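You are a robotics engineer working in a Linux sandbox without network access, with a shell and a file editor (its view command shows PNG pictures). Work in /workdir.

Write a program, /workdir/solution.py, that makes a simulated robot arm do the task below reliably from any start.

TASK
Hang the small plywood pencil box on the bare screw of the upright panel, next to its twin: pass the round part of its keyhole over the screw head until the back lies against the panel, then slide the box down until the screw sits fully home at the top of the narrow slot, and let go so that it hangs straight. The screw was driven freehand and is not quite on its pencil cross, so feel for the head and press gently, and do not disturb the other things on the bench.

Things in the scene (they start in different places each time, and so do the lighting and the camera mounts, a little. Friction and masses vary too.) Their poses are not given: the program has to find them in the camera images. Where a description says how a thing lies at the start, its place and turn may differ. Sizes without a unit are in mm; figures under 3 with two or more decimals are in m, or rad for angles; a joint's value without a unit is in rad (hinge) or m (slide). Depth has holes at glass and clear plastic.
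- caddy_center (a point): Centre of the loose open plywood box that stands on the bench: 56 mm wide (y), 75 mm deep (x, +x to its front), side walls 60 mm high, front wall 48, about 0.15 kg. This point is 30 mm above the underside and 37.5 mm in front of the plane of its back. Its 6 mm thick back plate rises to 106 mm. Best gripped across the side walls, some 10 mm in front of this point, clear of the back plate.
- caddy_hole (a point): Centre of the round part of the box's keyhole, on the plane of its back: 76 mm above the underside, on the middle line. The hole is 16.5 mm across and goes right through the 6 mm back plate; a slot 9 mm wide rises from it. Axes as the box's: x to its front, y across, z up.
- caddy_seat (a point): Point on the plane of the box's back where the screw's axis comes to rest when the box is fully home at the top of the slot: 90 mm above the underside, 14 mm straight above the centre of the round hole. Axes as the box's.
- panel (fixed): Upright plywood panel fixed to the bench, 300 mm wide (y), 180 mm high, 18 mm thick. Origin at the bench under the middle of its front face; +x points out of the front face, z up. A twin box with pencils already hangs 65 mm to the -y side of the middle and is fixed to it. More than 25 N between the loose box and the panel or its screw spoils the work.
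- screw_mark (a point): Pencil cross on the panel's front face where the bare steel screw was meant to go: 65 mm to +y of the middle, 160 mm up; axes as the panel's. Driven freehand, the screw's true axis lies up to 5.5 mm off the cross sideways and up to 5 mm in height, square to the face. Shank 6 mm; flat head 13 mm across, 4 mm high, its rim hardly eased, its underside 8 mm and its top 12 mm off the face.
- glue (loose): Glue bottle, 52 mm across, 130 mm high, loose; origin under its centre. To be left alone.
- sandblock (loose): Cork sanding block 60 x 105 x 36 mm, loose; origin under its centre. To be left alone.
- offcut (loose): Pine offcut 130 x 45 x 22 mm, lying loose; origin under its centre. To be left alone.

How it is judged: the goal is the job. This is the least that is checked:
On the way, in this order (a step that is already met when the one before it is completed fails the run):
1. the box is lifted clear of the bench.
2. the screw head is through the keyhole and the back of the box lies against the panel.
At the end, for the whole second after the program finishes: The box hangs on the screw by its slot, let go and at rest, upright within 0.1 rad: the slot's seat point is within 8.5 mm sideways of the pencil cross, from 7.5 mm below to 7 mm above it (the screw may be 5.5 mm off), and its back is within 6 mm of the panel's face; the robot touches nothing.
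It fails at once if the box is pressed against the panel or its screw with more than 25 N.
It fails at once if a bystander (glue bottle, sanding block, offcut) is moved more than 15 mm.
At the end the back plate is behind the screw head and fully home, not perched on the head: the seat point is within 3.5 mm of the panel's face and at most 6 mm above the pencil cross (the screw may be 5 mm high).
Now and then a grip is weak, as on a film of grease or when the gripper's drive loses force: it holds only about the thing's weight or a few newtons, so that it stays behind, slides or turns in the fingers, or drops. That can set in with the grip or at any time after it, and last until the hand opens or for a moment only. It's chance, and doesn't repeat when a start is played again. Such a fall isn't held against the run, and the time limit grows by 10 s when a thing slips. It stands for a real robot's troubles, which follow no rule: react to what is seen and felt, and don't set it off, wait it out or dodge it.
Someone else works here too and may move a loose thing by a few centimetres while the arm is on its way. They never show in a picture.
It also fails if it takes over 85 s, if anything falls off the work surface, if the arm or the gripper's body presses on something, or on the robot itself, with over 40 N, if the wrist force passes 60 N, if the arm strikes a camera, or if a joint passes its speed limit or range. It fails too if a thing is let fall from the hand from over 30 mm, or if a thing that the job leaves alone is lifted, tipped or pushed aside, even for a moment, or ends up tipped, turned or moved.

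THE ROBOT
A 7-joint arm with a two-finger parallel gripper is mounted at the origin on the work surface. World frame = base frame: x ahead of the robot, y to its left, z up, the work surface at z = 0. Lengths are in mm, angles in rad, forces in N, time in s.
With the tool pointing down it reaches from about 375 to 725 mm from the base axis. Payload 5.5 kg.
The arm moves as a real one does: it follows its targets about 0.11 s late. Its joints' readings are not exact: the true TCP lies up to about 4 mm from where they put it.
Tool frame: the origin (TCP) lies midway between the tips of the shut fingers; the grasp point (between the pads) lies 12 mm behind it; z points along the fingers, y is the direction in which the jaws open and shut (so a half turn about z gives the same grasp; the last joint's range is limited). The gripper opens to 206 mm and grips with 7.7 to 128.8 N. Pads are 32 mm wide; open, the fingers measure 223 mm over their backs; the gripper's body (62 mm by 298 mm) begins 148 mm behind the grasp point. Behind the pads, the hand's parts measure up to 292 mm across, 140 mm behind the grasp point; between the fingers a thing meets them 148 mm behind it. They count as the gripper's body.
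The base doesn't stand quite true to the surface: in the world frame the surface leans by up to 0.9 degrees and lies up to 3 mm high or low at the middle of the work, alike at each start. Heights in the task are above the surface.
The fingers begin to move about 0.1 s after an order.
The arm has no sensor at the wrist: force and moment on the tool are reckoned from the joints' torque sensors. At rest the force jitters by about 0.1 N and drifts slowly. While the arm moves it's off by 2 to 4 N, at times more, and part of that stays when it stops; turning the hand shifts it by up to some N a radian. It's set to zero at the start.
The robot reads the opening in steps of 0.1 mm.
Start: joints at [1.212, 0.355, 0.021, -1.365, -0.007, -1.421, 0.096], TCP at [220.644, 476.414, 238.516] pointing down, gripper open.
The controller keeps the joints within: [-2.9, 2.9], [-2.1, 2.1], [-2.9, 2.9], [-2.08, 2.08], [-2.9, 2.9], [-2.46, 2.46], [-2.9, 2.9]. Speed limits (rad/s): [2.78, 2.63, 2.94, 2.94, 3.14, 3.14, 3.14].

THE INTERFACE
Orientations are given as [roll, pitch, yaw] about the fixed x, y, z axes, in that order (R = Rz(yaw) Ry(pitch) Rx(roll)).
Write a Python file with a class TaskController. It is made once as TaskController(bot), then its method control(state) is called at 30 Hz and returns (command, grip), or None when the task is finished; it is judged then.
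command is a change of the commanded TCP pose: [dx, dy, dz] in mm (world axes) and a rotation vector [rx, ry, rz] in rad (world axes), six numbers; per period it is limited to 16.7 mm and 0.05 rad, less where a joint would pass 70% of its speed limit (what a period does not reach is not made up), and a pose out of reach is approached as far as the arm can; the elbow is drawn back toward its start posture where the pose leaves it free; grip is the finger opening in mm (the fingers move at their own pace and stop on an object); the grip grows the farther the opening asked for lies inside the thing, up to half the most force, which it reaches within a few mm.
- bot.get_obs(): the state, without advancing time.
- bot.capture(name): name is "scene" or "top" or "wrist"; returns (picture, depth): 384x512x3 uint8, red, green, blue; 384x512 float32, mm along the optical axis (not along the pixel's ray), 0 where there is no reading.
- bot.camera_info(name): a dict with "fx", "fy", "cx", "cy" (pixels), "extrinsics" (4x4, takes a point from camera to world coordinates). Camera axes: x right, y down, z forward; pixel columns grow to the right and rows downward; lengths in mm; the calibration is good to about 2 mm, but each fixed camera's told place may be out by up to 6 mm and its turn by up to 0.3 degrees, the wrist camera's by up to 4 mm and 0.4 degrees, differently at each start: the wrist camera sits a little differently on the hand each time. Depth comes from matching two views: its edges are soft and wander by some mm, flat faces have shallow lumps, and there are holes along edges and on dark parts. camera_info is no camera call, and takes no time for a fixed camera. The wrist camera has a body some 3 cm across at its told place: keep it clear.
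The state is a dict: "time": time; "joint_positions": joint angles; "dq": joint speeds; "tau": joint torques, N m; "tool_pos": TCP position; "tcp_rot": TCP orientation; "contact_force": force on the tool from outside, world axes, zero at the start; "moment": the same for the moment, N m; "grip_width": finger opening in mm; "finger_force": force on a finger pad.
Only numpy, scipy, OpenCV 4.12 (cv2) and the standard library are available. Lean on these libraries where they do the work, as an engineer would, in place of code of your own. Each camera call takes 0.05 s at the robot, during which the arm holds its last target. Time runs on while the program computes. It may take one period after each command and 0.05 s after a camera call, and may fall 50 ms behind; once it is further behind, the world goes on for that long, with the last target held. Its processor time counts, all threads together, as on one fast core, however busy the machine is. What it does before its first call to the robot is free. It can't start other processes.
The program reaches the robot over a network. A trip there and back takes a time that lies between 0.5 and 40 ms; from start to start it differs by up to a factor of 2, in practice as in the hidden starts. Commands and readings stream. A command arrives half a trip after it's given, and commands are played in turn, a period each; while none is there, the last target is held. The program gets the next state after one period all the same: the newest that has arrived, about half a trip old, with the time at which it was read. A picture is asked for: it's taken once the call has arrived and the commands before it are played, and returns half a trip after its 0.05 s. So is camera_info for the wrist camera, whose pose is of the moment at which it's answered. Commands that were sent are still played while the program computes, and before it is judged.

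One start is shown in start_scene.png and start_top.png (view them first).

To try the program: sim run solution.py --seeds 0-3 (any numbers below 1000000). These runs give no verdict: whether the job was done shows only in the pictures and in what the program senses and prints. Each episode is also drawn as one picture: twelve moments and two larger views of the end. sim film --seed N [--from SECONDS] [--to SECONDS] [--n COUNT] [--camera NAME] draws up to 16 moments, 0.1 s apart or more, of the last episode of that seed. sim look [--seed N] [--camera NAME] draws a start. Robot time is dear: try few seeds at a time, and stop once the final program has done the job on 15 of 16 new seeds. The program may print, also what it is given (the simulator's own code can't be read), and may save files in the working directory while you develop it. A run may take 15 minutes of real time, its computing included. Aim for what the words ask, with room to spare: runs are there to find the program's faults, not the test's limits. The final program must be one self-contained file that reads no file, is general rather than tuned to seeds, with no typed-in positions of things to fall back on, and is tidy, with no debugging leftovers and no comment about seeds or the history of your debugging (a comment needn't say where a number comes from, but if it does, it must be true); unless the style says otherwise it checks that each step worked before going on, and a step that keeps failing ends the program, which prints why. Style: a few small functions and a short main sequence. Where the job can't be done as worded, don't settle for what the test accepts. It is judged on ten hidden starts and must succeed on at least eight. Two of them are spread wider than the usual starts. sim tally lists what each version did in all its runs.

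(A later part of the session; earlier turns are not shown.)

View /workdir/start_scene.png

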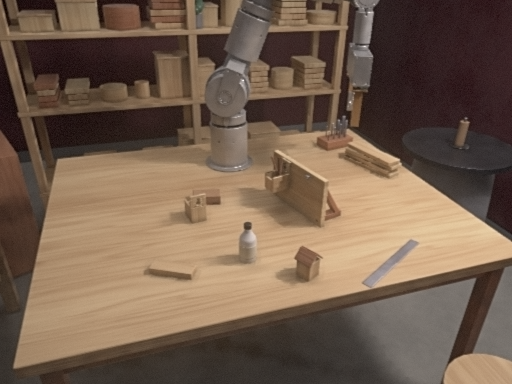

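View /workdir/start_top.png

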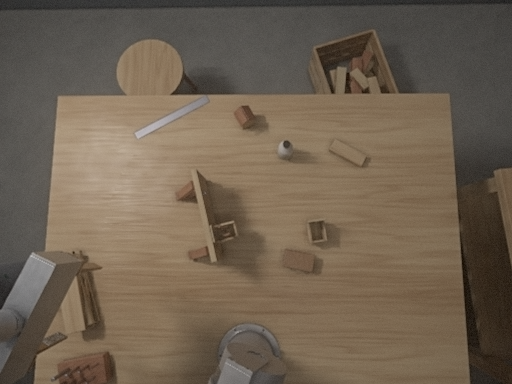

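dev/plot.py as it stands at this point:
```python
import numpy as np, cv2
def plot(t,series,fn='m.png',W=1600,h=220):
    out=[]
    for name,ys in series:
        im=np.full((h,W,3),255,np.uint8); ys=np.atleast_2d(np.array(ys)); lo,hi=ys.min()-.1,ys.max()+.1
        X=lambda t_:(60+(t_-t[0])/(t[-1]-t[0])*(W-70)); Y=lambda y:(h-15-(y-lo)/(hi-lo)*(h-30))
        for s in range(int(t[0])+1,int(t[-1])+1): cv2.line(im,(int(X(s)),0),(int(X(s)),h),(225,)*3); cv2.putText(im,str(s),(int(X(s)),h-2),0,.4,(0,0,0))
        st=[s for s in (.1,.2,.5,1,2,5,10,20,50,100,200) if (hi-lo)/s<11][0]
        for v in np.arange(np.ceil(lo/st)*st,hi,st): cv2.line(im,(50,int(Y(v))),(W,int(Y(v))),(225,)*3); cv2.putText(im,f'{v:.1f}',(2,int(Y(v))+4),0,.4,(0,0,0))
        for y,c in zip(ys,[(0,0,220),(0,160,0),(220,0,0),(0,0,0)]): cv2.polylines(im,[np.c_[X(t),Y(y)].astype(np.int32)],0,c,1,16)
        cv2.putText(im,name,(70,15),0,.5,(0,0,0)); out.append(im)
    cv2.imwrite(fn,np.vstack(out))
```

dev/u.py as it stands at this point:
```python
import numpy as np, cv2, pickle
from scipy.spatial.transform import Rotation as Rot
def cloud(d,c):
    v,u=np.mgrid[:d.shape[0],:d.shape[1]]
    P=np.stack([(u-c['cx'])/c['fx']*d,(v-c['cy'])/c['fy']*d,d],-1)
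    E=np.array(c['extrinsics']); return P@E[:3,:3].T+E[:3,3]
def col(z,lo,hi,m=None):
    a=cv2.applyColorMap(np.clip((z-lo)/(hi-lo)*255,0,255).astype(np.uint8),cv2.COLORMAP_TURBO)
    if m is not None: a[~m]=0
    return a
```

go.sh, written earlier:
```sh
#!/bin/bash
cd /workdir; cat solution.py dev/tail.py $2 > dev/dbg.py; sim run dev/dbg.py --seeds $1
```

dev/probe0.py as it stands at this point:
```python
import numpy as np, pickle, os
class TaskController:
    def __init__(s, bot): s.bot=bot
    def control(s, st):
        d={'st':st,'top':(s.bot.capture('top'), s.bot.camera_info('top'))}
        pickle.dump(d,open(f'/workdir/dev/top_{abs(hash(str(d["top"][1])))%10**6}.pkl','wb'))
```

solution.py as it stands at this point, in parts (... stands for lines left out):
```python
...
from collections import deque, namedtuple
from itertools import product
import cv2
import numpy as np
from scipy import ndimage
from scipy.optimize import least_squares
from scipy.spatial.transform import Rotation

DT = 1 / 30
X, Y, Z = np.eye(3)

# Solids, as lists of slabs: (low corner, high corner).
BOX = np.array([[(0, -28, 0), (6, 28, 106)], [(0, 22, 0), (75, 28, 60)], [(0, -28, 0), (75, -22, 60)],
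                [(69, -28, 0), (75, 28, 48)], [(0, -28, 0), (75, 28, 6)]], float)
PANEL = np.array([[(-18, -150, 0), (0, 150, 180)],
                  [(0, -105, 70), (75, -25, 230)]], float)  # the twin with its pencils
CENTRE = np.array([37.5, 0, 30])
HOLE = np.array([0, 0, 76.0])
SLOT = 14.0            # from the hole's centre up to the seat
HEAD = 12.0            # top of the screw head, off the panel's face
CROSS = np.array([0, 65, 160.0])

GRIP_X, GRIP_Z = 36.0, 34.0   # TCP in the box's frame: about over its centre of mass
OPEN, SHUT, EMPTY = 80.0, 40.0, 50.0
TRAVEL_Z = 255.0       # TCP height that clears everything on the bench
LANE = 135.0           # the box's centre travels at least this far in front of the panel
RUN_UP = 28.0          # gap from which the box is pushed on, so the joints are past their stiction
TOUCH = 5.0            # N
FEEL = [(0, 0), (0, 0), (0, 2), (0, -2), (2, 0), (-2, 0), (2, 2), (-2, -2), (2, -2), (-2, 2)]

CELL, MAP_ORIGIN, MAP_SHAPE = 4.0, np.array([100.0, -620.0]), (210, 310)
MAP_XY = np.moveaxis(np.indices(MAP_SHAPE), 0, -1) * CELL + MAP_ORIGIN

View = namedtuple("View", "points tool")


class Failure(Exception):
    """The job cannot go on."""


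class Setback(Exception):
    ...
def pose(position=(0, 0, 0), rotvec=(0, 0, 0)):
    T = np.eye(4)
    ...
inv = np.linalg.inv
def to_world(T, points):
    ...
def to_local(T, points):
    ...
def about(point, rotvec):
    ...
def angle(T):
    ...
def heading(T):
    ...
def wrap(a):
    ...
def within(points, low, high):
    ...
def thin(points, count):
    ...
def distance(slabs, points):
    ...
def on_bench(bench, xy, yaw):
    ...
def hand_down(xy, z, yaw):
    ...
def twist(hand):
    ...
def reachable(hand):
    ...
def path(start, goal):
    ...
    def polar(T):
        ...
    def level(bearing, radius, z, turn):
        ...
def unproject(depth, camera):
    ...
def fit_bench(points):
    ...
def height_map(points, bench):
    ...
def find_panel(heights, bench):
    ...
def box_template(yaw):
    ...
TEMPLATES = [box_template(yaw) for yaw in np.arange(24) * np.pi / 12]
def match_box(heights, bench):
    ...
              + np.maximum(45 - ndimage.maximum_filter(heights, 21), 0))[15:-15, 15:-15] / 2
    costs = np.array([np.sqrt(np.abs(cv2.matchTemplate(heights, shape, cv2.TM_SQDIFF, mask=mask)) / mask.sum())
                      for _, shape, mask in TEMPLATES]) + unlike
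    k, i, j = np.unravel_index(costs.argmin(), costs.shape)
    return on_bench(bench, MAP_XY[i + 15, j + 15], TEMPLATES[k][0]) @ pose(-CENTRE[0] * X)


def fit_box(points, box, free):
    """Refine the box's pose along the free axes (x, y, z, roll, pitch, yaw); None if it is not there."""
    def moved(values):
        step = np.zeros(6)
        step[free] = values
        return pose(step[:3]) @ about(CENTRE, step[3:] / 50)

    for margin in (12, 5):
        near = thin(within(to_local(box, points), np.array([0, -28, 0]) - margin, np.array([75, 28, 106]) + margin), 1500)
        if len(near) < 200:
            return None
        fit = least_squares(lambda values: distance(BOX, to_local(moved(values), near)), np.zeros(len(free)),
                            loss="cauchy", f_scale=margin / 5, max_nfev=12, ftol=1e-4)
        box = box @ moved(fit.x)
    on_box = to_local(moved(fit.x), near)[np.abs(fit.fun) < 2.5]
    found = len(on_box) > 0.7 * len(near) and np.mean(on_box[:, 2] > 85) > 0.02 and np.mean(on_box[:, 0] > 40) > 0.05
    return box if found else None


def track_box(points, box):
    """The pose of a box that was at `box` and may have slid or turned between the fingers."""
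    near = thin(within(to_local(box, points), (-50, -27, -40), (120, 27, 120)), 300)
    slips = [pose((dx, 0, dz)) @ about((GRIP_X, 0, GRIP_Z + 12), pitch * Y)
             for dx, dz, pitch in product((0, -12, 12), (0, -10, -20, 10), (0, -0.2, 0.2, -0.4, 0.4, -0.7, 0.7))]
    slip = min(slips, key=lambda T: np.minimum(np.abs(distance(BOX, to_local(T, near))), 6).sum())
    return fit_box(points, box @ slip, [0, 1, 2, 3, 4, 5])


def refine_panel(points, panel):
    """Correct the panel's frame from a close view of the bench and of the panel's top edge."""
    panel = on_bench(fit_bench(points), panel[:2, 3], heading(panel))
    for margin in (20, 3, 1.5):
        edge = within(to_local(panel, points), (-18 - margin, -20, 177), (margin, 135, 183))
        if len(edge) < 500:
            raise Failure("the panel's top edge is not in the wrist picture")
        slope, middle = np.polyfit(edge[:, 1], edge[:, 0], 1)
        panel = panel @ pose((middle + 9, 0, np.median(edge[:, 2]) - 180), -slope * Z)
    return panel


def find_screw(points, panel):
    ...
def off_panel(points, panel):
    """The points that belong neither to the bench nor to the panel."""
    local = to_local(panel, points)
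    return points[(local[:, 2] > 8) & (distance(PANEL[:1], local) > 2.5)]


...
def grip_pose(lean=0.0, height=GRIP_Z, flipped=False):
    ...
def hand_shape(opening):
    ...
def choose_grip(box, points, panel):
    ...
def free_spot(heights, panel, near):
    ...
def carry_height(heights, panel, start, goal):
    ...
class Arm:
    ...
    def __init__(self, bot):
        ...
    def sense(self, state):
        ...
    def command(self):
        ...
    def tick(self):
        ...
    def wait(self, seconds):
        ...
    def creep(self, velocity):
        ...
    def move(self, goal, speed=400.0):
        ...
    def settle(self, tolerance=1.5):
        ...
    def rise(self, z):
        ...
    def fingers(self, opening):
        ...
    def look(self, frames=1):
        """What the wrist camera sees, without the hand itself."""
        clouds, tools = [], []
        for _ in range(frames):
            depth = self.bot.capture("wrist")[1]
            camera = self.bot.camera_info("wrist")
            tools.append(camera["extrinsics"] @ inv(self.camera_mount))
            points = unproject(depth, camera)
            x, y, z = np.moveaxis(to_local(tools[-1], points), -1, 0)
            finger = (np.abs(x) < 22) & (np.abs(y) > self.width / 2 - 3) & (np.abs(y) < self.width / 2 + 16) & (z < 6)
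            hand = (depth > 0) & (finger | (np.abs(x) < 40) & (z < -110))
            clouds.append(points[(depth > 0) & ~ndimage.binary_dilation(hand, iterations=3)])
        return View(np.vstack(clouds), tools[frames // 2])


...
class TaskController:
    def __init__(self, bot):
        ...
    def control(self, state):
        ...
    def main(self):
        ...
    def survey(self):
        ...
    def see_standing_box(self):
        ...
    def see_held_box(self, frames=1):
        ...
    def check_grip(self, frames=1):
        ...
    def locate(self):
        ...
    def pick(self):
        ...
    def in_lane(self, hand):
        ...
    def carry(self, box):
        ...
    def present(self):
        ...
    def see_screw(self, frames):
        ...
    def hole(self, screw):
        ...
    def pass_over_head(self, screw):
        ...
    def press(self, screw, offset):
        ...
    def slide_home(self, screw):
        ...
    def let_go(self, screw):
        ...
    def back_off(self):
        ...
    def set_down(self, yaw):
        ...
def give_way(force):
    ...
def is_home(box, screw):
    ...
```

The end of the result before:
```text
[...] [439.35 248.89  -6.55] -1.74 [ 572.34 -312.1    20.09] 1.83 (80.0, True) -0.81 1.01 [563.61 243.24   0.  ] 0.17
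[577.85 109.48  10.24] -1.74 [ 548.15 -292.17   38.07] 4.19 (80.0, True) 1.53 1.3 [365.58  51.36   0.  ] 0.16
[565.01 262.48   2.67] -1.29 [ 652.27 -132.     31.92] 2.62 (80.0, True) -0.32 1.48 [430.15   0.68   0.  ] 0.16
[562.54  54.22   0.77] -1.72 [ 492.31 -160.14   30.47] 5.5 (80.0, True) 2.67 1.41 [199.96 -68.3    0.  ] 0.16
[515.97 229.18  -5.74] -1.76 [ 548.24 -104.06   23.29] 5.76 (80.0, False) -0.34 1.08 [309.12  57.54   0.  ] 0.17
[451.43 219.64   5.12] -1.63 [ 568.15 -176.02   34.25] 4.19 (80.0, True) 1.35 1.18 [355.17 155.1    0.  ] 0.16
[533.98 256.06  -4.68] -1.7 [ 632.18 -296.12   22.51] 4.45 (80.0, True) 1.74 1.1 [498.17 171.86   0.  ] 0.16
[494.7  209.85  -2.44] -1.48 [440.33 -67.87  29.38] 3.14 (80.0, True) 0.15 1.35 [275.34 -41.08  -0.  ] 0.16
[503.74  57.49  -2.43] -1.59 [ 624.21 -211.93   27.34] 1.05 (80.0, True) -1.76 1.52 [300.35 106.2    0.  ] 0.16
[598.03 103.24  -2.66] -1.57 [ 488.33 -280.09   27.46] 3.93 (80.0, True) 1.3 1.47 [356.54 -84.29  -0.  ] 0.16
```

```bash
cd /workdir; dev/go.sh 0-3
```

```text
seed 0: ran (28.43 s, 1.44 s of it while the program computed)
  peaks (forces smoothed over 0.04 s; joint_speed as a share of its limit): {'wrist_N': 11.32, 'joint_speed': 0.37}
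  printed:
    [0.0] key 94194
    [8.1]   slip 2.5 pick
    [9.3] picked True [ 645.12 -112.82   47.31] 1.48 grip [36.84 -2.05 33.42]
    [21.5] press: screw [ 53.02 163.95] entry [12.2  -0.01  0.02] end [-0.1  -0.05 -0.06] F [2.42 1.68 1.  ]
    [21.5] on panel [-0.31 -0.01 -0.1 ]
    [25.0]   home? [-0.61  0.81 -1.52] 0.011
    [25.0] slid: hole [ -0.6    0.78 -15.52] F [ 1.7   1.06 12.58] seen seat [-0.61  0.81 -1.52] tilt [-0.18 -0.06  0.59]
    [26.8]   home? [2.82 0.32 1.06] 0.056
    [26.8] The box hangs on the screw.
seed 1: ran (45.63 s, 2.62 s of it while the program computed)
  peaks (forces smoothed over 0.04 s; joint_speed as a share of its limit): {'wrist_N': 26.68, 'joint_speed': 0.42}
  printed:
    [0.0] key 76865
    [7.5]   slip 8.7 pick
    [8.8] picked True [ 596.25 -296.44   51.44] 2.82 grip [37.49  1.36 25.67]
    [18.6] press: screw [ 59.66 159.54] entry [12.29  0.39  0.04] end [12.08  0.37  0.04] F [ 4.99 -0.4  -0.61]
    [18.6] The box met the screw head 12.1 mm off the panel.
    [23.0] press: screw [ 59.55 159.65] entry [12.08  0.62  0.16] end [11.76  0.55  0.23] F [ 3.96 -0.66  0.53]
    [23.0] The box met the screw head 11.7 mm off the panel.
    [29.5] press: screw [ 59.78 159.79] entry [12.2   0.76  2.13] end [0.44 0.1  2.7 ] F [ 5.    1.11 -2.36]
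    [29.5] on panel [1.21 0.29 3.48]
    [31.9]   slip 2.0 slide
    [31.9]   home? [3.11 0.96 5.96] 0.041
    [31.9] slid: hole [ 2.55  0.95 -8.04] F [ 2.7  -1.97 12.59] seen seat [3.11 0.96 5.96] tilt [-0.06  2.29 -0.39]
    [31.9] Setback: the box stopped short of home.
    [32.6] Setback: the hand met something on its way.
    [44.1] Stopped: the box is not seen standing on the bench.
seed 2: ran (37.08 s, 2.33 s of it while the program computed)
  peaks (forces smoothed over 0.04 s; joint_speed as a share of its limit): {'wrist_N': 17.4, 'joint_speed': 0.31}; upsets: ['caddy was moved 19 mm at 4.4 s']
  printed:
    [0.0] key 88339
    [5.4] Setback: the box is no longer where it was.
    [11.3]   slip 2.7 pick
    [11.6] Setback: the hand met something on its way.
    [11.6] Setback: the hand met something on its way.
    [17.9]   slip 2.5 pick
    [19.3] picked True [ 536.48 -232.83   41.74] -2.7 grip [36.29 -1.99 33.88]
    [29.9] press: screw [ 55.07 162.41] entry [12.06 -0.04  0.02] end [ 0.37 -0.01 -0.02] F [ 2.79  0.74 -0.24]
    [29.9] on panel [ 0.38  0.4  -0.04]
    [33.8]   home? [ 0.42  0.77 -1.9 ] 0.004
    [33.8] slid: hole [  0.4    0.76 -15.9 ] F [ 2.84 -1.85  7.53] seen seat [ 0.42  0.77 -1.9 ] tilt [-0.09  0.07 -0.21]
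    [35.5]   home? [ 1.3   0.94 -1.98] 0.009
    [35.5] The box hangs on the screw.
seed 3: ran (24.88 s, 1.37 s of it while the program computed)
  peaks (forces smoothed over 0.04 s; joint_speed as a share of its limit): {'wrist_N': 13.91, 'joint_speed': 0.31}; upsets: ['caddy was moved 25 mm at 2.7 s']
  printed:
    [0.0] key 1376
    [7.4]   slip 1.6 pick
    [8.3] picked True [ 410.17 -164.36   47.15] -1.93 grip [34.67 -0.95 33.65]
    [18.1] press: screw [ 56.35 159.43] entry [12.28  0.31  0.03] end [ 0.24 -0.4   0.01] F [2.7  0.76 1.69]
    [18.1] on panel [ 0.05 -0.53  0.03]
    [21.6]   home? [ 0.06 -1.   -1.81] 0.007
    [21.6] slid: hole [  0.07  -0.96 -15.82] F [3.36 0.8  8.2 ] seen seat [ 0.06 -1.   -1.81] tilt [ 0.15 -0.1   0.38]
    [23.3]   home? [ 2.02 -0.48 -1.57] 0.023
    [23.3] The box hangs on the screw.
seed 0 drawn, picture: /workdir/pics/film_24_0.png
seed 1 drawn, picture: /workdir/pics/film_24_1.png
seed 2 drawn, picture: /workdir/pics/film_24_2.png
seed 3 drawn, picture: /workdir/pics/film_24_3.png
4 run
```

```bash
cd /workdir; cat > dev/rl.py <<'E'
import sys,pickle; sys.path.insert(0,'/workdir'); sys.path.insert(0,'/workdir/dev')
from solution import *
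from plot import plot
from u import col
np.set_printoptions(precision=2,suppress=True,linewidth=200)
def load(k): return pickle.load(open(f'/workdir/dev/run_{k}.pkl','rb'))
def trace(k,t0,t1,fn='p.png'):
    sh,log,notes,_=load(k); Pn=notes[-1][2] if notes else np.eye(4)
    L=[l for l in log if t0<l[0]['time']<t1]
    t=np.array([l[0]['time'] for l in L]); p=to_local(Pn,[l[0]['tool_pos'] for l in L]); c=to_local(Pn,[l[1][:3,3] for l in L]); f=np.array([l[0]['contact_force'] for l in L])@Pn[:3,:3]
    plot(t,[('xyz'[i],[p[:,i],c[:,i]]) for i in range(3)]+[('F',f.T),('w,ff',[[l[0]['grip_width'] for l in L],[l[0]['finger_force'] for l in L]])],fn,h=190)
def shots(k,ts,fn='m.png'):
    sh=[s for s in load(k)[0] if s['n']=='wrist']; ims=[]
    for t in ts:
        s=min(sh,key=lambda s:abs(s['t']-t)); sl=np.s_[70:270,156:356]; d=s['d']
        a=cv2.resize(np.vstack([s['im'][sl][...,::-1],col(d,160,330,d>0)[sl]]),None,fx=1.7,fy=1.7); cv2.putText(a,f"{s['tag']} {s['t']:.1f}",(5,15),0,.5,(255,255,255)); ims.append(a)
    cv2.imwrite(fn,np.hstack(ims))
E
python3 -c "
import sys; sys.path.insert(0,'dev')
from rl import *
trace(88339,8.5,13); shots(76865,[5,7.5,8.8,16,29.5,31.9])
for k in (76865,88339,94194,1376):
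  sh,log,notes,M=load(k)
  print(k)
  for s in sh:
    if s['n']!='wrist': continue
    P=unproject(s['d'],s['c'])[s['d']>0]; T=s['c']['extrinsics']@inv(M); Q=to_local(T@inv(grip_pose()),P); top=within(Q,(-5,-25,95),(12,25,125)); fl=within(Q,(20,-12,-15),(50,12,30))
    if len(top)>200 and len(fl): print('  ',round(s['t'],1),s['tag'],'top',np.percentile(top[:,2],70).round(2),'floor',np.median(fl[:,2]).round(2),'bench',fit_bench(P)*[1000,1000,1])
"
```

View /workdir/p.png

View /workdir/m.png

```text
76865
   7.5 pick top 108.17 floor 8.32 bench [-12.45   8.18   7.65]
   8.8 pick top 108.08 floor 8.34 bench [-13.85   8.67   7.77]
   13.4 carry top 108.08 floor 8.32 bench [-13.99  -0.44   6.9 ]
   13.4 carry top 108.14 floor 8.3 bench [-12.45   0.01   6.2 ]
   15.3 carry top 108.06 floor 8.31 bench [-13.89   0.15   6.64]
   15.3 carry top 108.06 floor 8.3 bench [-13.6   -0.14   6.5 ]
   15.3 carry top 108.14 floor 8.23 bench [-13.82  -0.07   6.61]
   18.6 press top 108.11 floor 8.37 bench [-13.98  -0.15   6.72]
   19.5 press top 108.14 floor 8.31 bench [-13.71  -0.26   6.57]
   19.5 press top 108.25 floor 8.16 bench [-13.62  -0.41   6.73]
   19.5 press top 108.18 floor 8.21 bench [-13.34   0.16   6.67]
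   23.0 press top 108.18 floor 8.29 bench [-14.09  -0.41   6.87]
   24.0 press top 108.14 floor 8.25 bench [-13.98  -0.06   6.71]
   24.0 press top 108.16 floor 8.22 bench [-14.    -0.04   6.73]
   24.0 press top 108.15 floor 8.2 bench [-14.07   0.1    6.73]
   29.5 press top 107.89 floor 8.27 bench [-14.04  -0.6    6.85]
   31.9 slide top 114.46 floor 8.33 bench [-13.93  -0.62   6.82]
88339
   11.3 pick top 106.32 floor 6.24 bench [-11.12   3.04   2.68]
   17.9 pick top 106.17 floor 6.1 bench [-10.8    3.01   2.53]
   19.3 pick top 106.13 floor 6.01 bench [-11.2    3.14   2.45]
   23.4 carry top 106.2 floor 6.02 bench [-11.76   2.38   2.09]
   23.4 carry top 106.15 floor 6.06 bench [-11.48   2.27   1.98]
   24.8 carry top 106.11 floor 6.06 bench [-11.17   1.84   1.84]
   24.8 carry top 106.16 floor 6.14 bench [-11.35   2.01   1.86]
   24.8 carry top 106.08 floor 6.09 bench [-11.41   1.88   1.95]
   29.9 press top 106.15 floor 6.1 bench [-11.45   1.64   2.  ]
   33.8 slide top 109.25 floor 6.04 bench [-11.22   2.06   1.79]
94194
   8.1 pick top 105.73 floor 6.92 bench [-6.55  7.03  5.46]
   9.3 pick top 105.69 floor 6.87 bench [-7.97  6.83  5.88]
   15.0 carry top 105.87 floor 6.9 bench [-19.15   2.32  12.81]
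   15.0 carry top 105.72 floor 6.86 bench [-18.32   2.44  12.49]
   16.2 carry top 105.75 floor 6.93 bench [-18.81   2.76  12.69]
   16.2 carry top 105.73 floor 6.96 bench [-19.17   2.3   12.78]
   16.2 carry top 105.78 floor 6.95 bench [-19.64   2.32  12.78]
   21.5 press top 105.7 floor 6.92 bench [-19.5    2.62  12.64]
   25.0 slide top 107.61 floor 6.88 bench [-19.57   2.53  12.55]
1376
   7.4 pick top 106.0 floor 6.44 bench [-15.38   3.87   7.85]
   8.3 pick top 106.04 floor 6.43 bench [-15.7    4.16   7.94]
   11.8 carry top 106.02 floor 6.35 bench [-16.4    0.51   8.98]
   11.8 carry top 105.99 floor 6.29 bench [-16.43   0.85   8.93]
   12.9 carry top 105.89 floor 6.32 bench [-16.88   0.28   9.04]
   12.9 carry top 106.0 floor 6.41 bench [-16.89   0.25   9.07]
   12.9 carry top 105.98 floor 6.44 bench [-16.73   0.43   9.05]
   18.1 press top 105.13 floor 6.34 bench [-16.63   0.1    9.05]
   21.6 slide top 112.36 floor 6.26 bench [-16.71   0.12   9.06]
```

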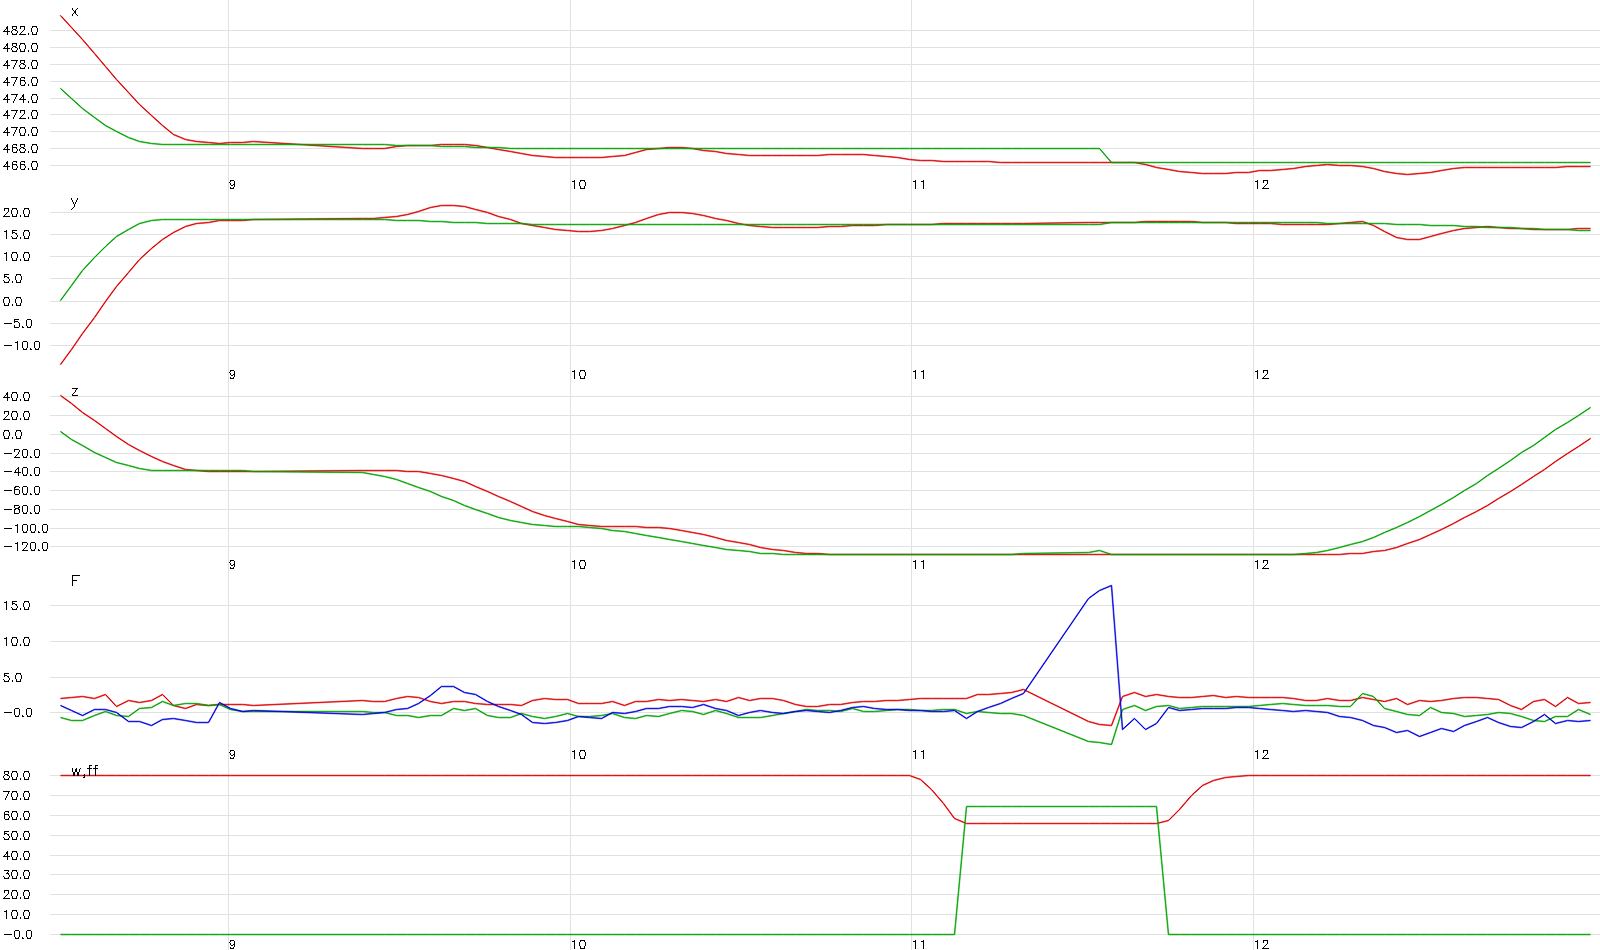

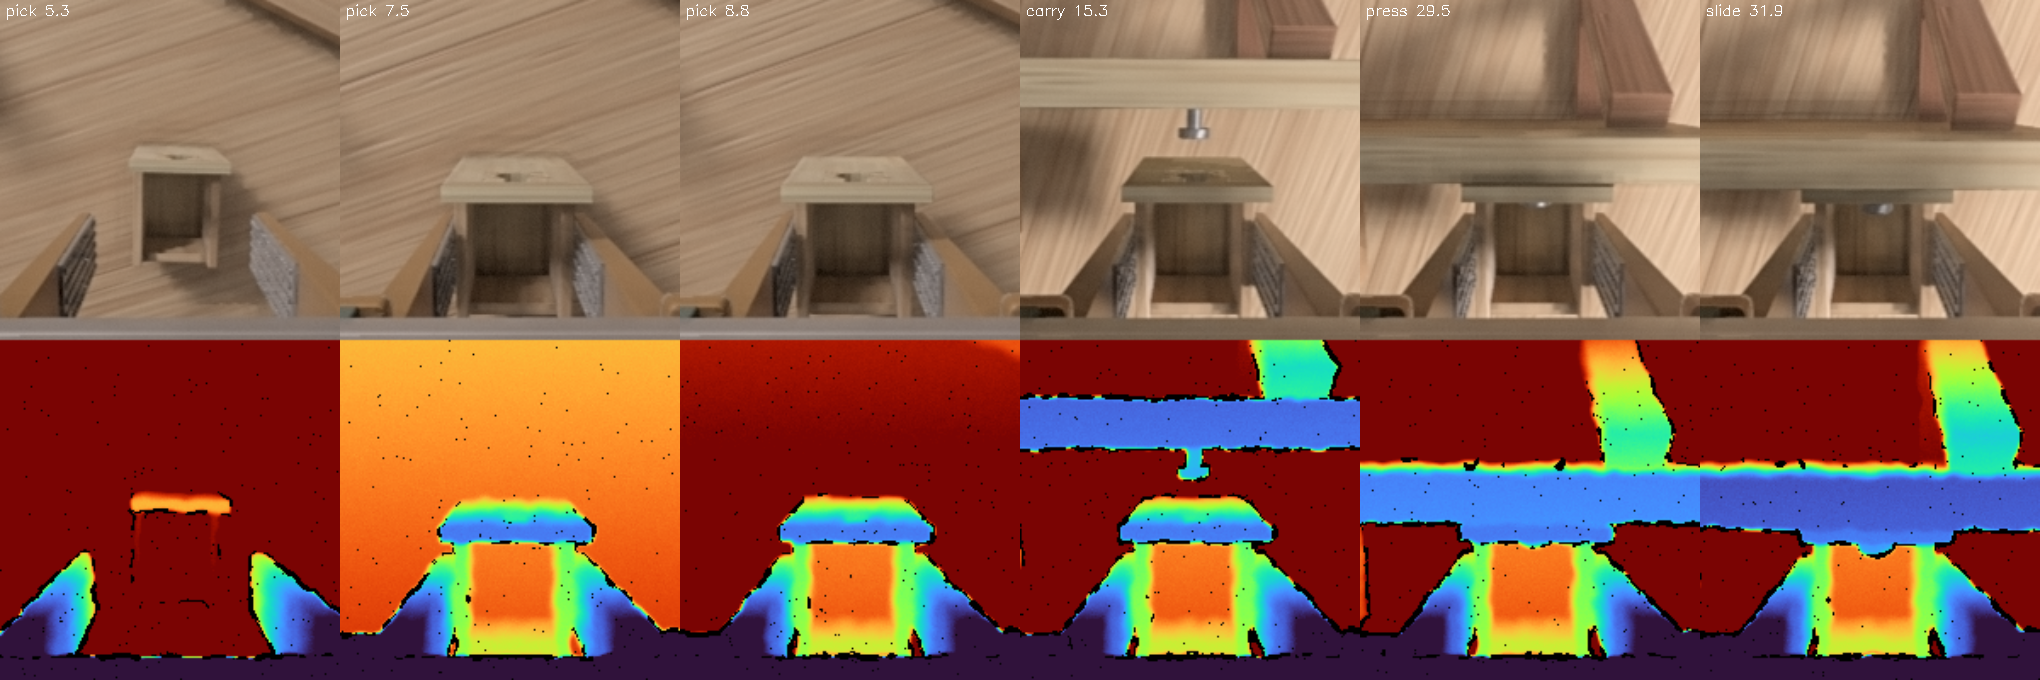

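```bash
cd /workdir; python3 - <<'E'
s=open('solution.py').read()
s=s.replace('''[(69, -28, 0), (75, 28, 48)], [(0, -28, 0), (75, 28, 6)]], float)
''','''[(69, -28, 0), (75, 28, 48)],
                [(0, -28, -25), (75, 28, 6)]], float)  # a deep floor: no fit may settle on its unseen underside
''')
a=s.index('    on_box = to_local(moved(fit.x)'); b=s.index('def track_box')
s=s[:a]+'''    on_box = to_local(moved(fit.x), near)[np.abs(fit.fun) < 2.5]
    walls = on_box[on_box[:, 2] > 40]
    both_sides = min(np.sum(walls[:, 1] > 20), np.sum(walls[:, 1] < -20)) > 0.02 * len(near)
    return box if both_sides and len(on_box) > 0.7 * len(near) else None


'''+s[b:]
s=s.replace("distance(PANEL[:1], local) > 2.5","distance(PANEL[:1], local) > 7")
open('solution.py','w').write(s)
E
cat > dev/a5.py <<'E'
import sys,time; sys.path.insert(0,'dev')
from rl import *
class FB:
    def __init__(s,sh): s.s=sh
    def capture(s,n): return s.s['im'],s.s['d']
    def camera_info(s,n): return s.s['c']
def view(s,log,M):
    a=Arm.__new__(Arm); a.bot=FB(s); a.camera_mount=M; a.width=min(log,key=lambda l:abs(l[0]['time']-s['t']))[0]['grip_width']; return a.look(),a.width
if __name__=='__main__':
  rng=np.random.default_rng(0)
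  for k in sys.argv[1:]:
    sh,log,notes,M=load(k); pn=notes[-1][4]; print(k); last=0
    for s in sh:
        if s['n']!='wrist' or s['t']==last: continue
        last=s['t']; v,w=view(s,log,M)
        if w>60 and s['tag']!='letgo': continue
        P=off_panel(v.points,pn); e=v.tool@inv(grip_pose())
        if s['tag']=='letgo': e=e@pose(-55*Z)
        t=time.time(); b=track_box(P,e); t=time.time()-t
        if b is None: print('  ',round(s['t'],1),s['tag'],None); continue
        r=inv(e)@b; errs=[]
        for i in range(8):
            b2=track_box(P,e@pose(rng.uniform(-1,1,3)*[10,3,10]+[0,0,5])@about((36,0,46),rng.uniform(-.5,.5)*Y)); errs.append(np.nan if b2 is None else np.linalg.norm(to_world(b2,HOLE)-to_world(b,HOLE)))
        print('  ',round(s['t'],1),s['tag'],to_world(r,HOLE)-HOLE,Rotation.from_matrix(r[:3,:3]).as_rotvec(degrees=True),np.array(errs).round(1),round(t,3))
E
python3 dev/a5.py 76865 88339 94194 1376
python3 -c "
import sys; sys.path.insert(0,'dev')
from rl import *
for k,t,b in ((88339,4.4,(496,-236,30)),(1376,2.7,(412,-228,30))):
    st=min(load(k)[1],key=lambda l:abs(l[0]['time']-t))[0]; print(st['tool_pos'],np.linalg.norm(st['tool_pos']-b))
for k,t,b in (('p2_0',7.6,(496,-236,30)),('p1_1',10,(412,-228,30))):
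    st=min(pickle.load(open(f'dev/{k}.pkl','rb'))[1],key=lambda l:abs(l[0]['time']-t))[0]; print(st['tool_pos'],np.linalg.norm(st['tool_pos']-b))
"
```

```text
76865
   7.5 pick [-1.26 -1.13  2.5 ] [-0.15  0.39 -0.05] [0.  5.8 0.  6.  5.9 0.  0.  5.8] 0.099
   8.8 pick [-1.27 -1.48  2.39] [0.   0.31 0.11] [5.6 0.  5.6 0.1 5.6 5.6 0.  0.1] 0.071
   13.4 carry [-1.36 -1.85  2.43] [0.06 0.43 0.38] [0.  5.6 0.2 4.6 5.6 5.6 0.  0.2] 0.086
   15.3 carry [-1.21 -1.49  2.45] [-0.08  0.43  0.21] [5.6 0.  0.  4.8 5.6 0.  0.  0. ] 0.079
   18.6 press [-1.32 -1.06  2.48] [-0.44  0.45  0.  ] [5.5 0.  0.  5.5 0.  0.  5.5 0. ] 0.08
   19.5 press [-1.3  -1.42  2.47] [-0.17  0.3   0.33] [0.  4.3 4.2 4.3 0.  0.1 4.3 4.4] 0.077
   23.0 press [-1.39 -1.66  2.39] [-0.16  0.3   0.31] [0.1 5.5 4.5 5.5 0.  5.5 4.5 5.5] 0.078
   24.0 press [-1.42 -1.39  2.45] [-0.21  0.43  0.02] [0.  5.5 0.  4.5 5.6 5.5 5.5 0. ] 0.102
   29.5 press [-1.13 -1.43  2.96] [-0.08  0.9  -0.19] [4.6 4.6 0.  0.  0.  0.  0.  4.6] 0.089
   31.9 slide [-0.47 -0.78  3.58] [-0.21  1.6  -0.57] [0.  0.  5.4 0.  0.  5.4 5.4 5.4] 0.091
88339
   11.3 pick [1.2  2.3  0.45] [ 0.16  0.13 -0.41] [0.  5.6 6.1 0.  5.6 0.  0.  0.2] 0.086
   17.9 pick [-0.12  1.71  0.26] [0.46 0.15 0.12] [0.  0.  5.7 0.  6.1 5.7 0.  6.8] 0.097
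   19.3 pick [-0.29  1.78  0.12] [ 0.02 -0.01  0.25] [4.2 5.5 4.2 4.2 5.5 0.1 0.1 5.5] 0.08
   23.4 carry [-0.28  2.25  0.12] [-0.02 -0.03 -0.16] [5.5 0.  0.  3.8 5.5 0.  5.7 0. ] 0.075
   24.8 carry [-0.35  1.78  0.04] [ 0.15 -0.11  0.06] [5.5 5.5 0.  4.  5.5 0.  5.5 5.5] 0.069
   29.9 press [-0.2   2.03  0.19] [ 0.26  0.11 -0.19] [3.9 4.8 0.  0.  0.  4.  4.8 4.8] 0.08
   33.8 slide [-0.06  2.05  0.4 ] [ 0.12  0.32 -0.14] [0. 0. 0. 0. 0. 0. 0. 0.] 0.07
   35.5 letgo [1.14 2.53 1.71] [ 0.49  0.93 -0.78] [0.  0.  0.  0.  0.  0.  5.5 5.5] 0.077
94194
   8.1 pick [-0.63  1.41  0.92] [0.11 0.3  0.4 ] [4.8 5.5 5.5 4.7 0.  5.5 0.  5.5] 0.096
   9.3 pick [-0.8  2.   0.6] [-0.11  0.04  0.15] [5.5 5.5 5.5 5.5 5.5 0.4 5.5 0.1] 0.08
   15.0 carry [-0.69  1.65  0.71] [0.2  0.17 0.28] [5.1 0.1 4.9 0.1 5.5 0.1 5.1 4.9] 0.082
   16.2 carry [-0.71  1.41  0.7 ] [0.33 0.07 0.2 ] [5.5 0.  0.  0.  4.7 0.  4.8 4.7] 0.067
   21.5 press [-0.89  1.3   0.67] [-0.15  0.13  0.95] [4.9 0.  4.8 0.  4.9 0.  0.  4.8] 0.082
   25.0 slide [0.18 1.06 2.18] [0.25 1.63 0.73] [0.  0.  5.4 5.4 5.4 0.  0.  5.4] 0.082
   26.8 letgo [0.77 1.32 3.82] [0.04 2.89 1.  ] [4.5 0.  4.5 0.  4.5 0.  0.  4.5] 0.068
1376
   7.4 pick [1.26 0.73 0.15] [0.36 0.34 0.17] [7.  7.  5.5 7.1 4.9 0.  5.5 4.9] 0.121
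   8.3 pick [1.35 0.64 0.37] [0.1  0.02 0.4 ] [5.6 0.  0.  0.  0.  0.  0.  5.6] 0.098
   11.8 carry [1.39 0.76 0.3 ] [0.25 0.09 0.18] [5.6 5.6 4.5 4.6 0.  0.  0.  4.5] 0.074
   12.9 carry [1.33 1.08 0.19] [ 0.22 -0.13 -0.14] [5.6 0.1 5.6 4.6 4.6 0.  4.6 0. ] 0.081
   18.1 press [0.98 0.8  0.22] [ 0.25 -0.05  0.25] [4.8 0.  4.8 0.  4.6 0.  0.  4.6] 0.087
   21.6 slide [1.89 0.12 0.98] [0.65 0.76 0.5 ] [0.  6.5 0.  0.  6.5 0.  6.5 6.5] 0.076
   23.3 letgo [3.13 0.87 0.03] [-0.17  1.24 -0.44] [0. 0. 0. 0. 4. 0. 0. 0.] 0.165
[ 469.42 -255.89  189.67] 163.08630733695455
[472.87 -89.93 256.18] 271.8973486923253
[ 502.77 -127.41  157.79] 167.83519245526253
[531.37  -3.66 180.37] 295.2760696570768
```

```bash
cd /workdir; python3 - <<'E'
s=open('solution.py').read()
s=s.replace('''[(69, -28, 0), (75, 28, 48)],
                [(0, -28, -25), (75, 28, 6)]], float)  # a deep floor: no fit may settle on its unseen underside
''','''[(69, -28, 0), (75, 28, 48)], [(0, -28, 0), (75, 28, 6)]], float)
''')
s=s.replace('"points tool")','"points eye tool")').replace("return View(np.vstack(clouds), tools[frames // 2])","tool = tools[frames // 2]\n        return View(np.vstack(clouds), (tool @ self.camera_mount)[:3, 3], tool)")
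a=s.index('def fit_box'); b=s.index('def refine_panel')
s=s[:a]+'''def faces_toward(eye):
    """The box's faces that a camera at `eye` sees or grazes, as slabs without thickness."""
    faces = []
    for slab, axis, (side, sign) in product(BOX, range(3), enumerate((-1, 1))):
        if sign * (eye[axis] - slab[side, axis]) > -8:
            faces.append(slab.copy())
            faces[-1][:, axis] = slab[side, axis]
    return np.array(faces)


def fit_box(points, eye, box, free):
    """Refine the box's pose along the free axes (x, y, z, roll, pitch, yaw); None if it is not there."""
    def moved(values):
        step = np.zeros(6)
        step[free] = values
        return pose(step[:3]) @ about(CENTRE, step[3:] / 50)

    for margin, count in ((14, 400), (5, 1200)):
        faces, near = faces_toward(to_local(box, eye)), to_local(box, points)
        near = thin(within(near, BOX.min(axis=(0, 1)) - margin, BOX.max(axis=(0, 1)) + margin), count)
        if len(near) < 200:
            return None
        fit = least_squares(lambda values: distance(faces, to_local(moved(values), near)), np.zeros(len(free)),
                            loss="soft_l1", f_scale=margin / 7, max_nfev=10, ftol=1e-3)
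        box = box @ moved(fit.x)
    on_box = to_local(moved(fit.x), near)[fit.fun < 3]
    walls = on_box[on_box[:, 2] > 40]
    both_sides = min(np.sum(walls[:, 1] > 20), np.sum(walls[:, 1] < -20)) > 0.02 * len(near)
    return box if both_sides and len(on_box) > 0.7 * len(near) else None


def track_box(points, eye, box):
    """The pose of a box that was at `box` and may have slid or turned between the fingers."""
    near = thin(within(to_local(box, points), (-50, -27, -40), (120, 27, 120)), 100)
    faces = faces_toward(to_local(box, eye))
    slips = [pose((dx, 0, dz)) @ about((GRIP_X, 0, GRIP_Z + 12), pitch * Y)
             for dx, dz, pitch in product((0, -12, 12), (0, -10, -20, 10), (0, -0.2, 0.2, -0.4, 0.4, -0.7, 0.7))]
    slip = min(slips, key=lambda T: np.minimum(distance(faces, to_local(T, near)), 8).sum())
    return fit_box(points, eye, box @ slip, [0, 1, 2, 3, 4, 5])


'''+s[b:]
open('solution.py','w').write(s)
E
sed -i 's/track_box(P,/track_box(P,v.eye,/g' dev/a5.py; OMP_NUM_THREADS=1 python3 dev/a5.py 76865 88339 94194 1376
```

```text
76865
   7.5 pick [-1.13 -0.97  2.44] [-0.38  0.51 -0.05] [0.  0.3 0.1 0.1 0.1 0.  0.  0.1] 0.089
   8.8 pick [-1.17 -1.3   2.41] [-0.34  0.36  0.1 ] [0.1 0.1 0.1 0.1 0.  0.1 0.  0.1] 0.061
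   13.4 carry [-1.22 -1.53  2.46] [-0.13  0.52  0.18] [0.1 0.2 0.  0.1 0.2 0.  0.  0.1] 0.059
   15.3 carry [-1.1  -1.45  2.5 ] [-0.12  0.55  0.3 ] [0.  0.1 0.1 0.  0.  0.1 0.  0.1] 0.059
   18.6 press [-1.31 -1.34  2.45] [-0.08  0.48 -0.12] [0.  0.  0.1 0.1 0.  0.  0.  0. ] 0.06
   19.5 press [-1.16 -1.37  2.43] [-0.08  0.39  0.1 ] [0.1 0.1 0.1 0.  0.  0.  0.1 0. ] 0.065
   23.0 press [-1.32 -1.59  2.37] [-0.11  0.33  0.22] [0.  0.1 0.1 0.1 0.1 0.1 0.1 0.1] 0.063
   24.0 press [-1.34 -1.48  2.47] [0.1  0.5  0.04] [0. 0. 0. 0. 0. 0. 0. 0.] 0.061
   29.5 press [-0.85 -1.31  3.12] [-0.3   1.16 -0.13] [1.8 0.  0.  0.  0.  1.8 0.  1.8] 0.059
   31.9 slide [ 1.31 -0.49  5.25] [-0.33  3.52 -0.83] [0.  0.  0.  0.1 0.  0.  0.  0. ] 0.069
88339
   11.3 pick [1.32 2.17 0.37] [ 0.18  0.25 -0.27] [0.  0.1 0.1 0.2 0.2 0.1 7.7 0.1] 0.056
   17.9 pick [-0.03  1.84  0.19] [0.3  0.21 0.1 ] [8.7 8.7 0.  0.1 0.1 0.  8.5 0. ] 0.056
   19.3 pick [-0.2   1.86  0.08] [0.08 0.06 0.09] [0.1 0.2 0.1 0.  0.1 0.1 0.1 0. ] 0.054
   23.4 carry [-0.18  2.06  0.1 ] [ 0.19  0.01 -0.17] [0.1 0.1 0.  0.1 0.  0.  0.1 0.1] 0.056
   24.8 carry [-0.24  2.04  0.  ] [ 0.04  0.01 -0.2 ] [0.  0.1 0.2 0.1 0.  0.2 0.  0.1] 0.06
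   29.9 press [-0.01  1.9   0.25] [ 0.27  0.25 -0.12] [0. 0. 0. 0. 0. 0. 0. 0.] 0.057
   33.8 slide [1.14 1.87 1.46] [ 0.39  1.5  -0.25] [0.  0.  0.  0.  0.  0.  0.1 0.1] 0.061
   35.5 letgo [2.36 2.52 2.66] [ 0.37  2.15 -0.77] [0.1 0.  0.1 0.2 0.  0.  0.  0.1] 0.062
94194
   8.1 pick [-0.45  1.68  0.93] [0.19 0.43 0.14] [0.1 0.1 0.1 0.  0.1 0.  0.1 0.1] 0.05
   9.3 pick [-0.55  1.86  0.81] [-0.04  0.34  0.24] [0.3 0.  0.1 0.1 0.1 0.2 0.2 0.2] 0.064
   15.0 carry [-0.52  1.74  0.83] [0.2  0.31 0.22] [0.  0.1 0.1 0.1 0.1 0.  0.1 0.1] 0.079
   16.2 carry [-0.59  1.58  0.7 ] [ 0.37  0.14 -0.07] [0.1 0.  0.  0.1 0.  0.  0.1 0. ] 0.056
   21.5 press [-0.53  1.33  0.86] [-0.06  0.41  0.83] [0.1 0.  1.9 0.1 0.  1.9 0.1 1.9] 0.072
   25.0 slide [1.64 0.92 3.5 ] [0.3  3.14 0.85] [0.  0.  0.  0.1 0.1 0.2 0.  0.1] 0.068
   26.8 letgo [3.25 1.37 5.99] [-0.24  5.53  1.17] [0.1 0.2 0.2 0.  0.1 0.  0.2 0. ] 0.065
1376
   7.4 pick [1.35 0.75 0.12] [0.31 0.39 0.21] [8.9 9.2 0.  9.2 9.3 0.  8.7 9.6] 0.061
   8.3 pick [1.41 0.42 0.37] [0.24 0.09 0.59] [0.  0.  0.  0.  0.1 0.1 0.  0. ] 0.054
   11.8 carry [1.5  0.59 0.4 ] [0.4  0.16 0.24] [0.2 0.  0.2 0.  0.  0.1 0.1 0. ] 0.057
   12.9 carry [1.46 1.09 0.21] [ 0.21 -0.04 -0.21] [0.  0.  0.1 0.  0.  0.1 0.  0.1] 0.066
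   18.1 press [1.28 0.84 0.38] [0.24 0.15 0.22] [0. 0. 0. 0. 0. 0. 0. 0.] 0.071
   21.6 slide [ 3.79 -0.17  2.68] [0.79 2.73 0.68] [0.  0.  0.1 0.  0.1 0.  0.  0. ] 0.078
   23.3 letgo [6.13 0.32 2.45] [-0.7   4.26  0.43] [0.1 0.  0.2 0.1 0.1 0.1 0.  0.3] 0.066
```

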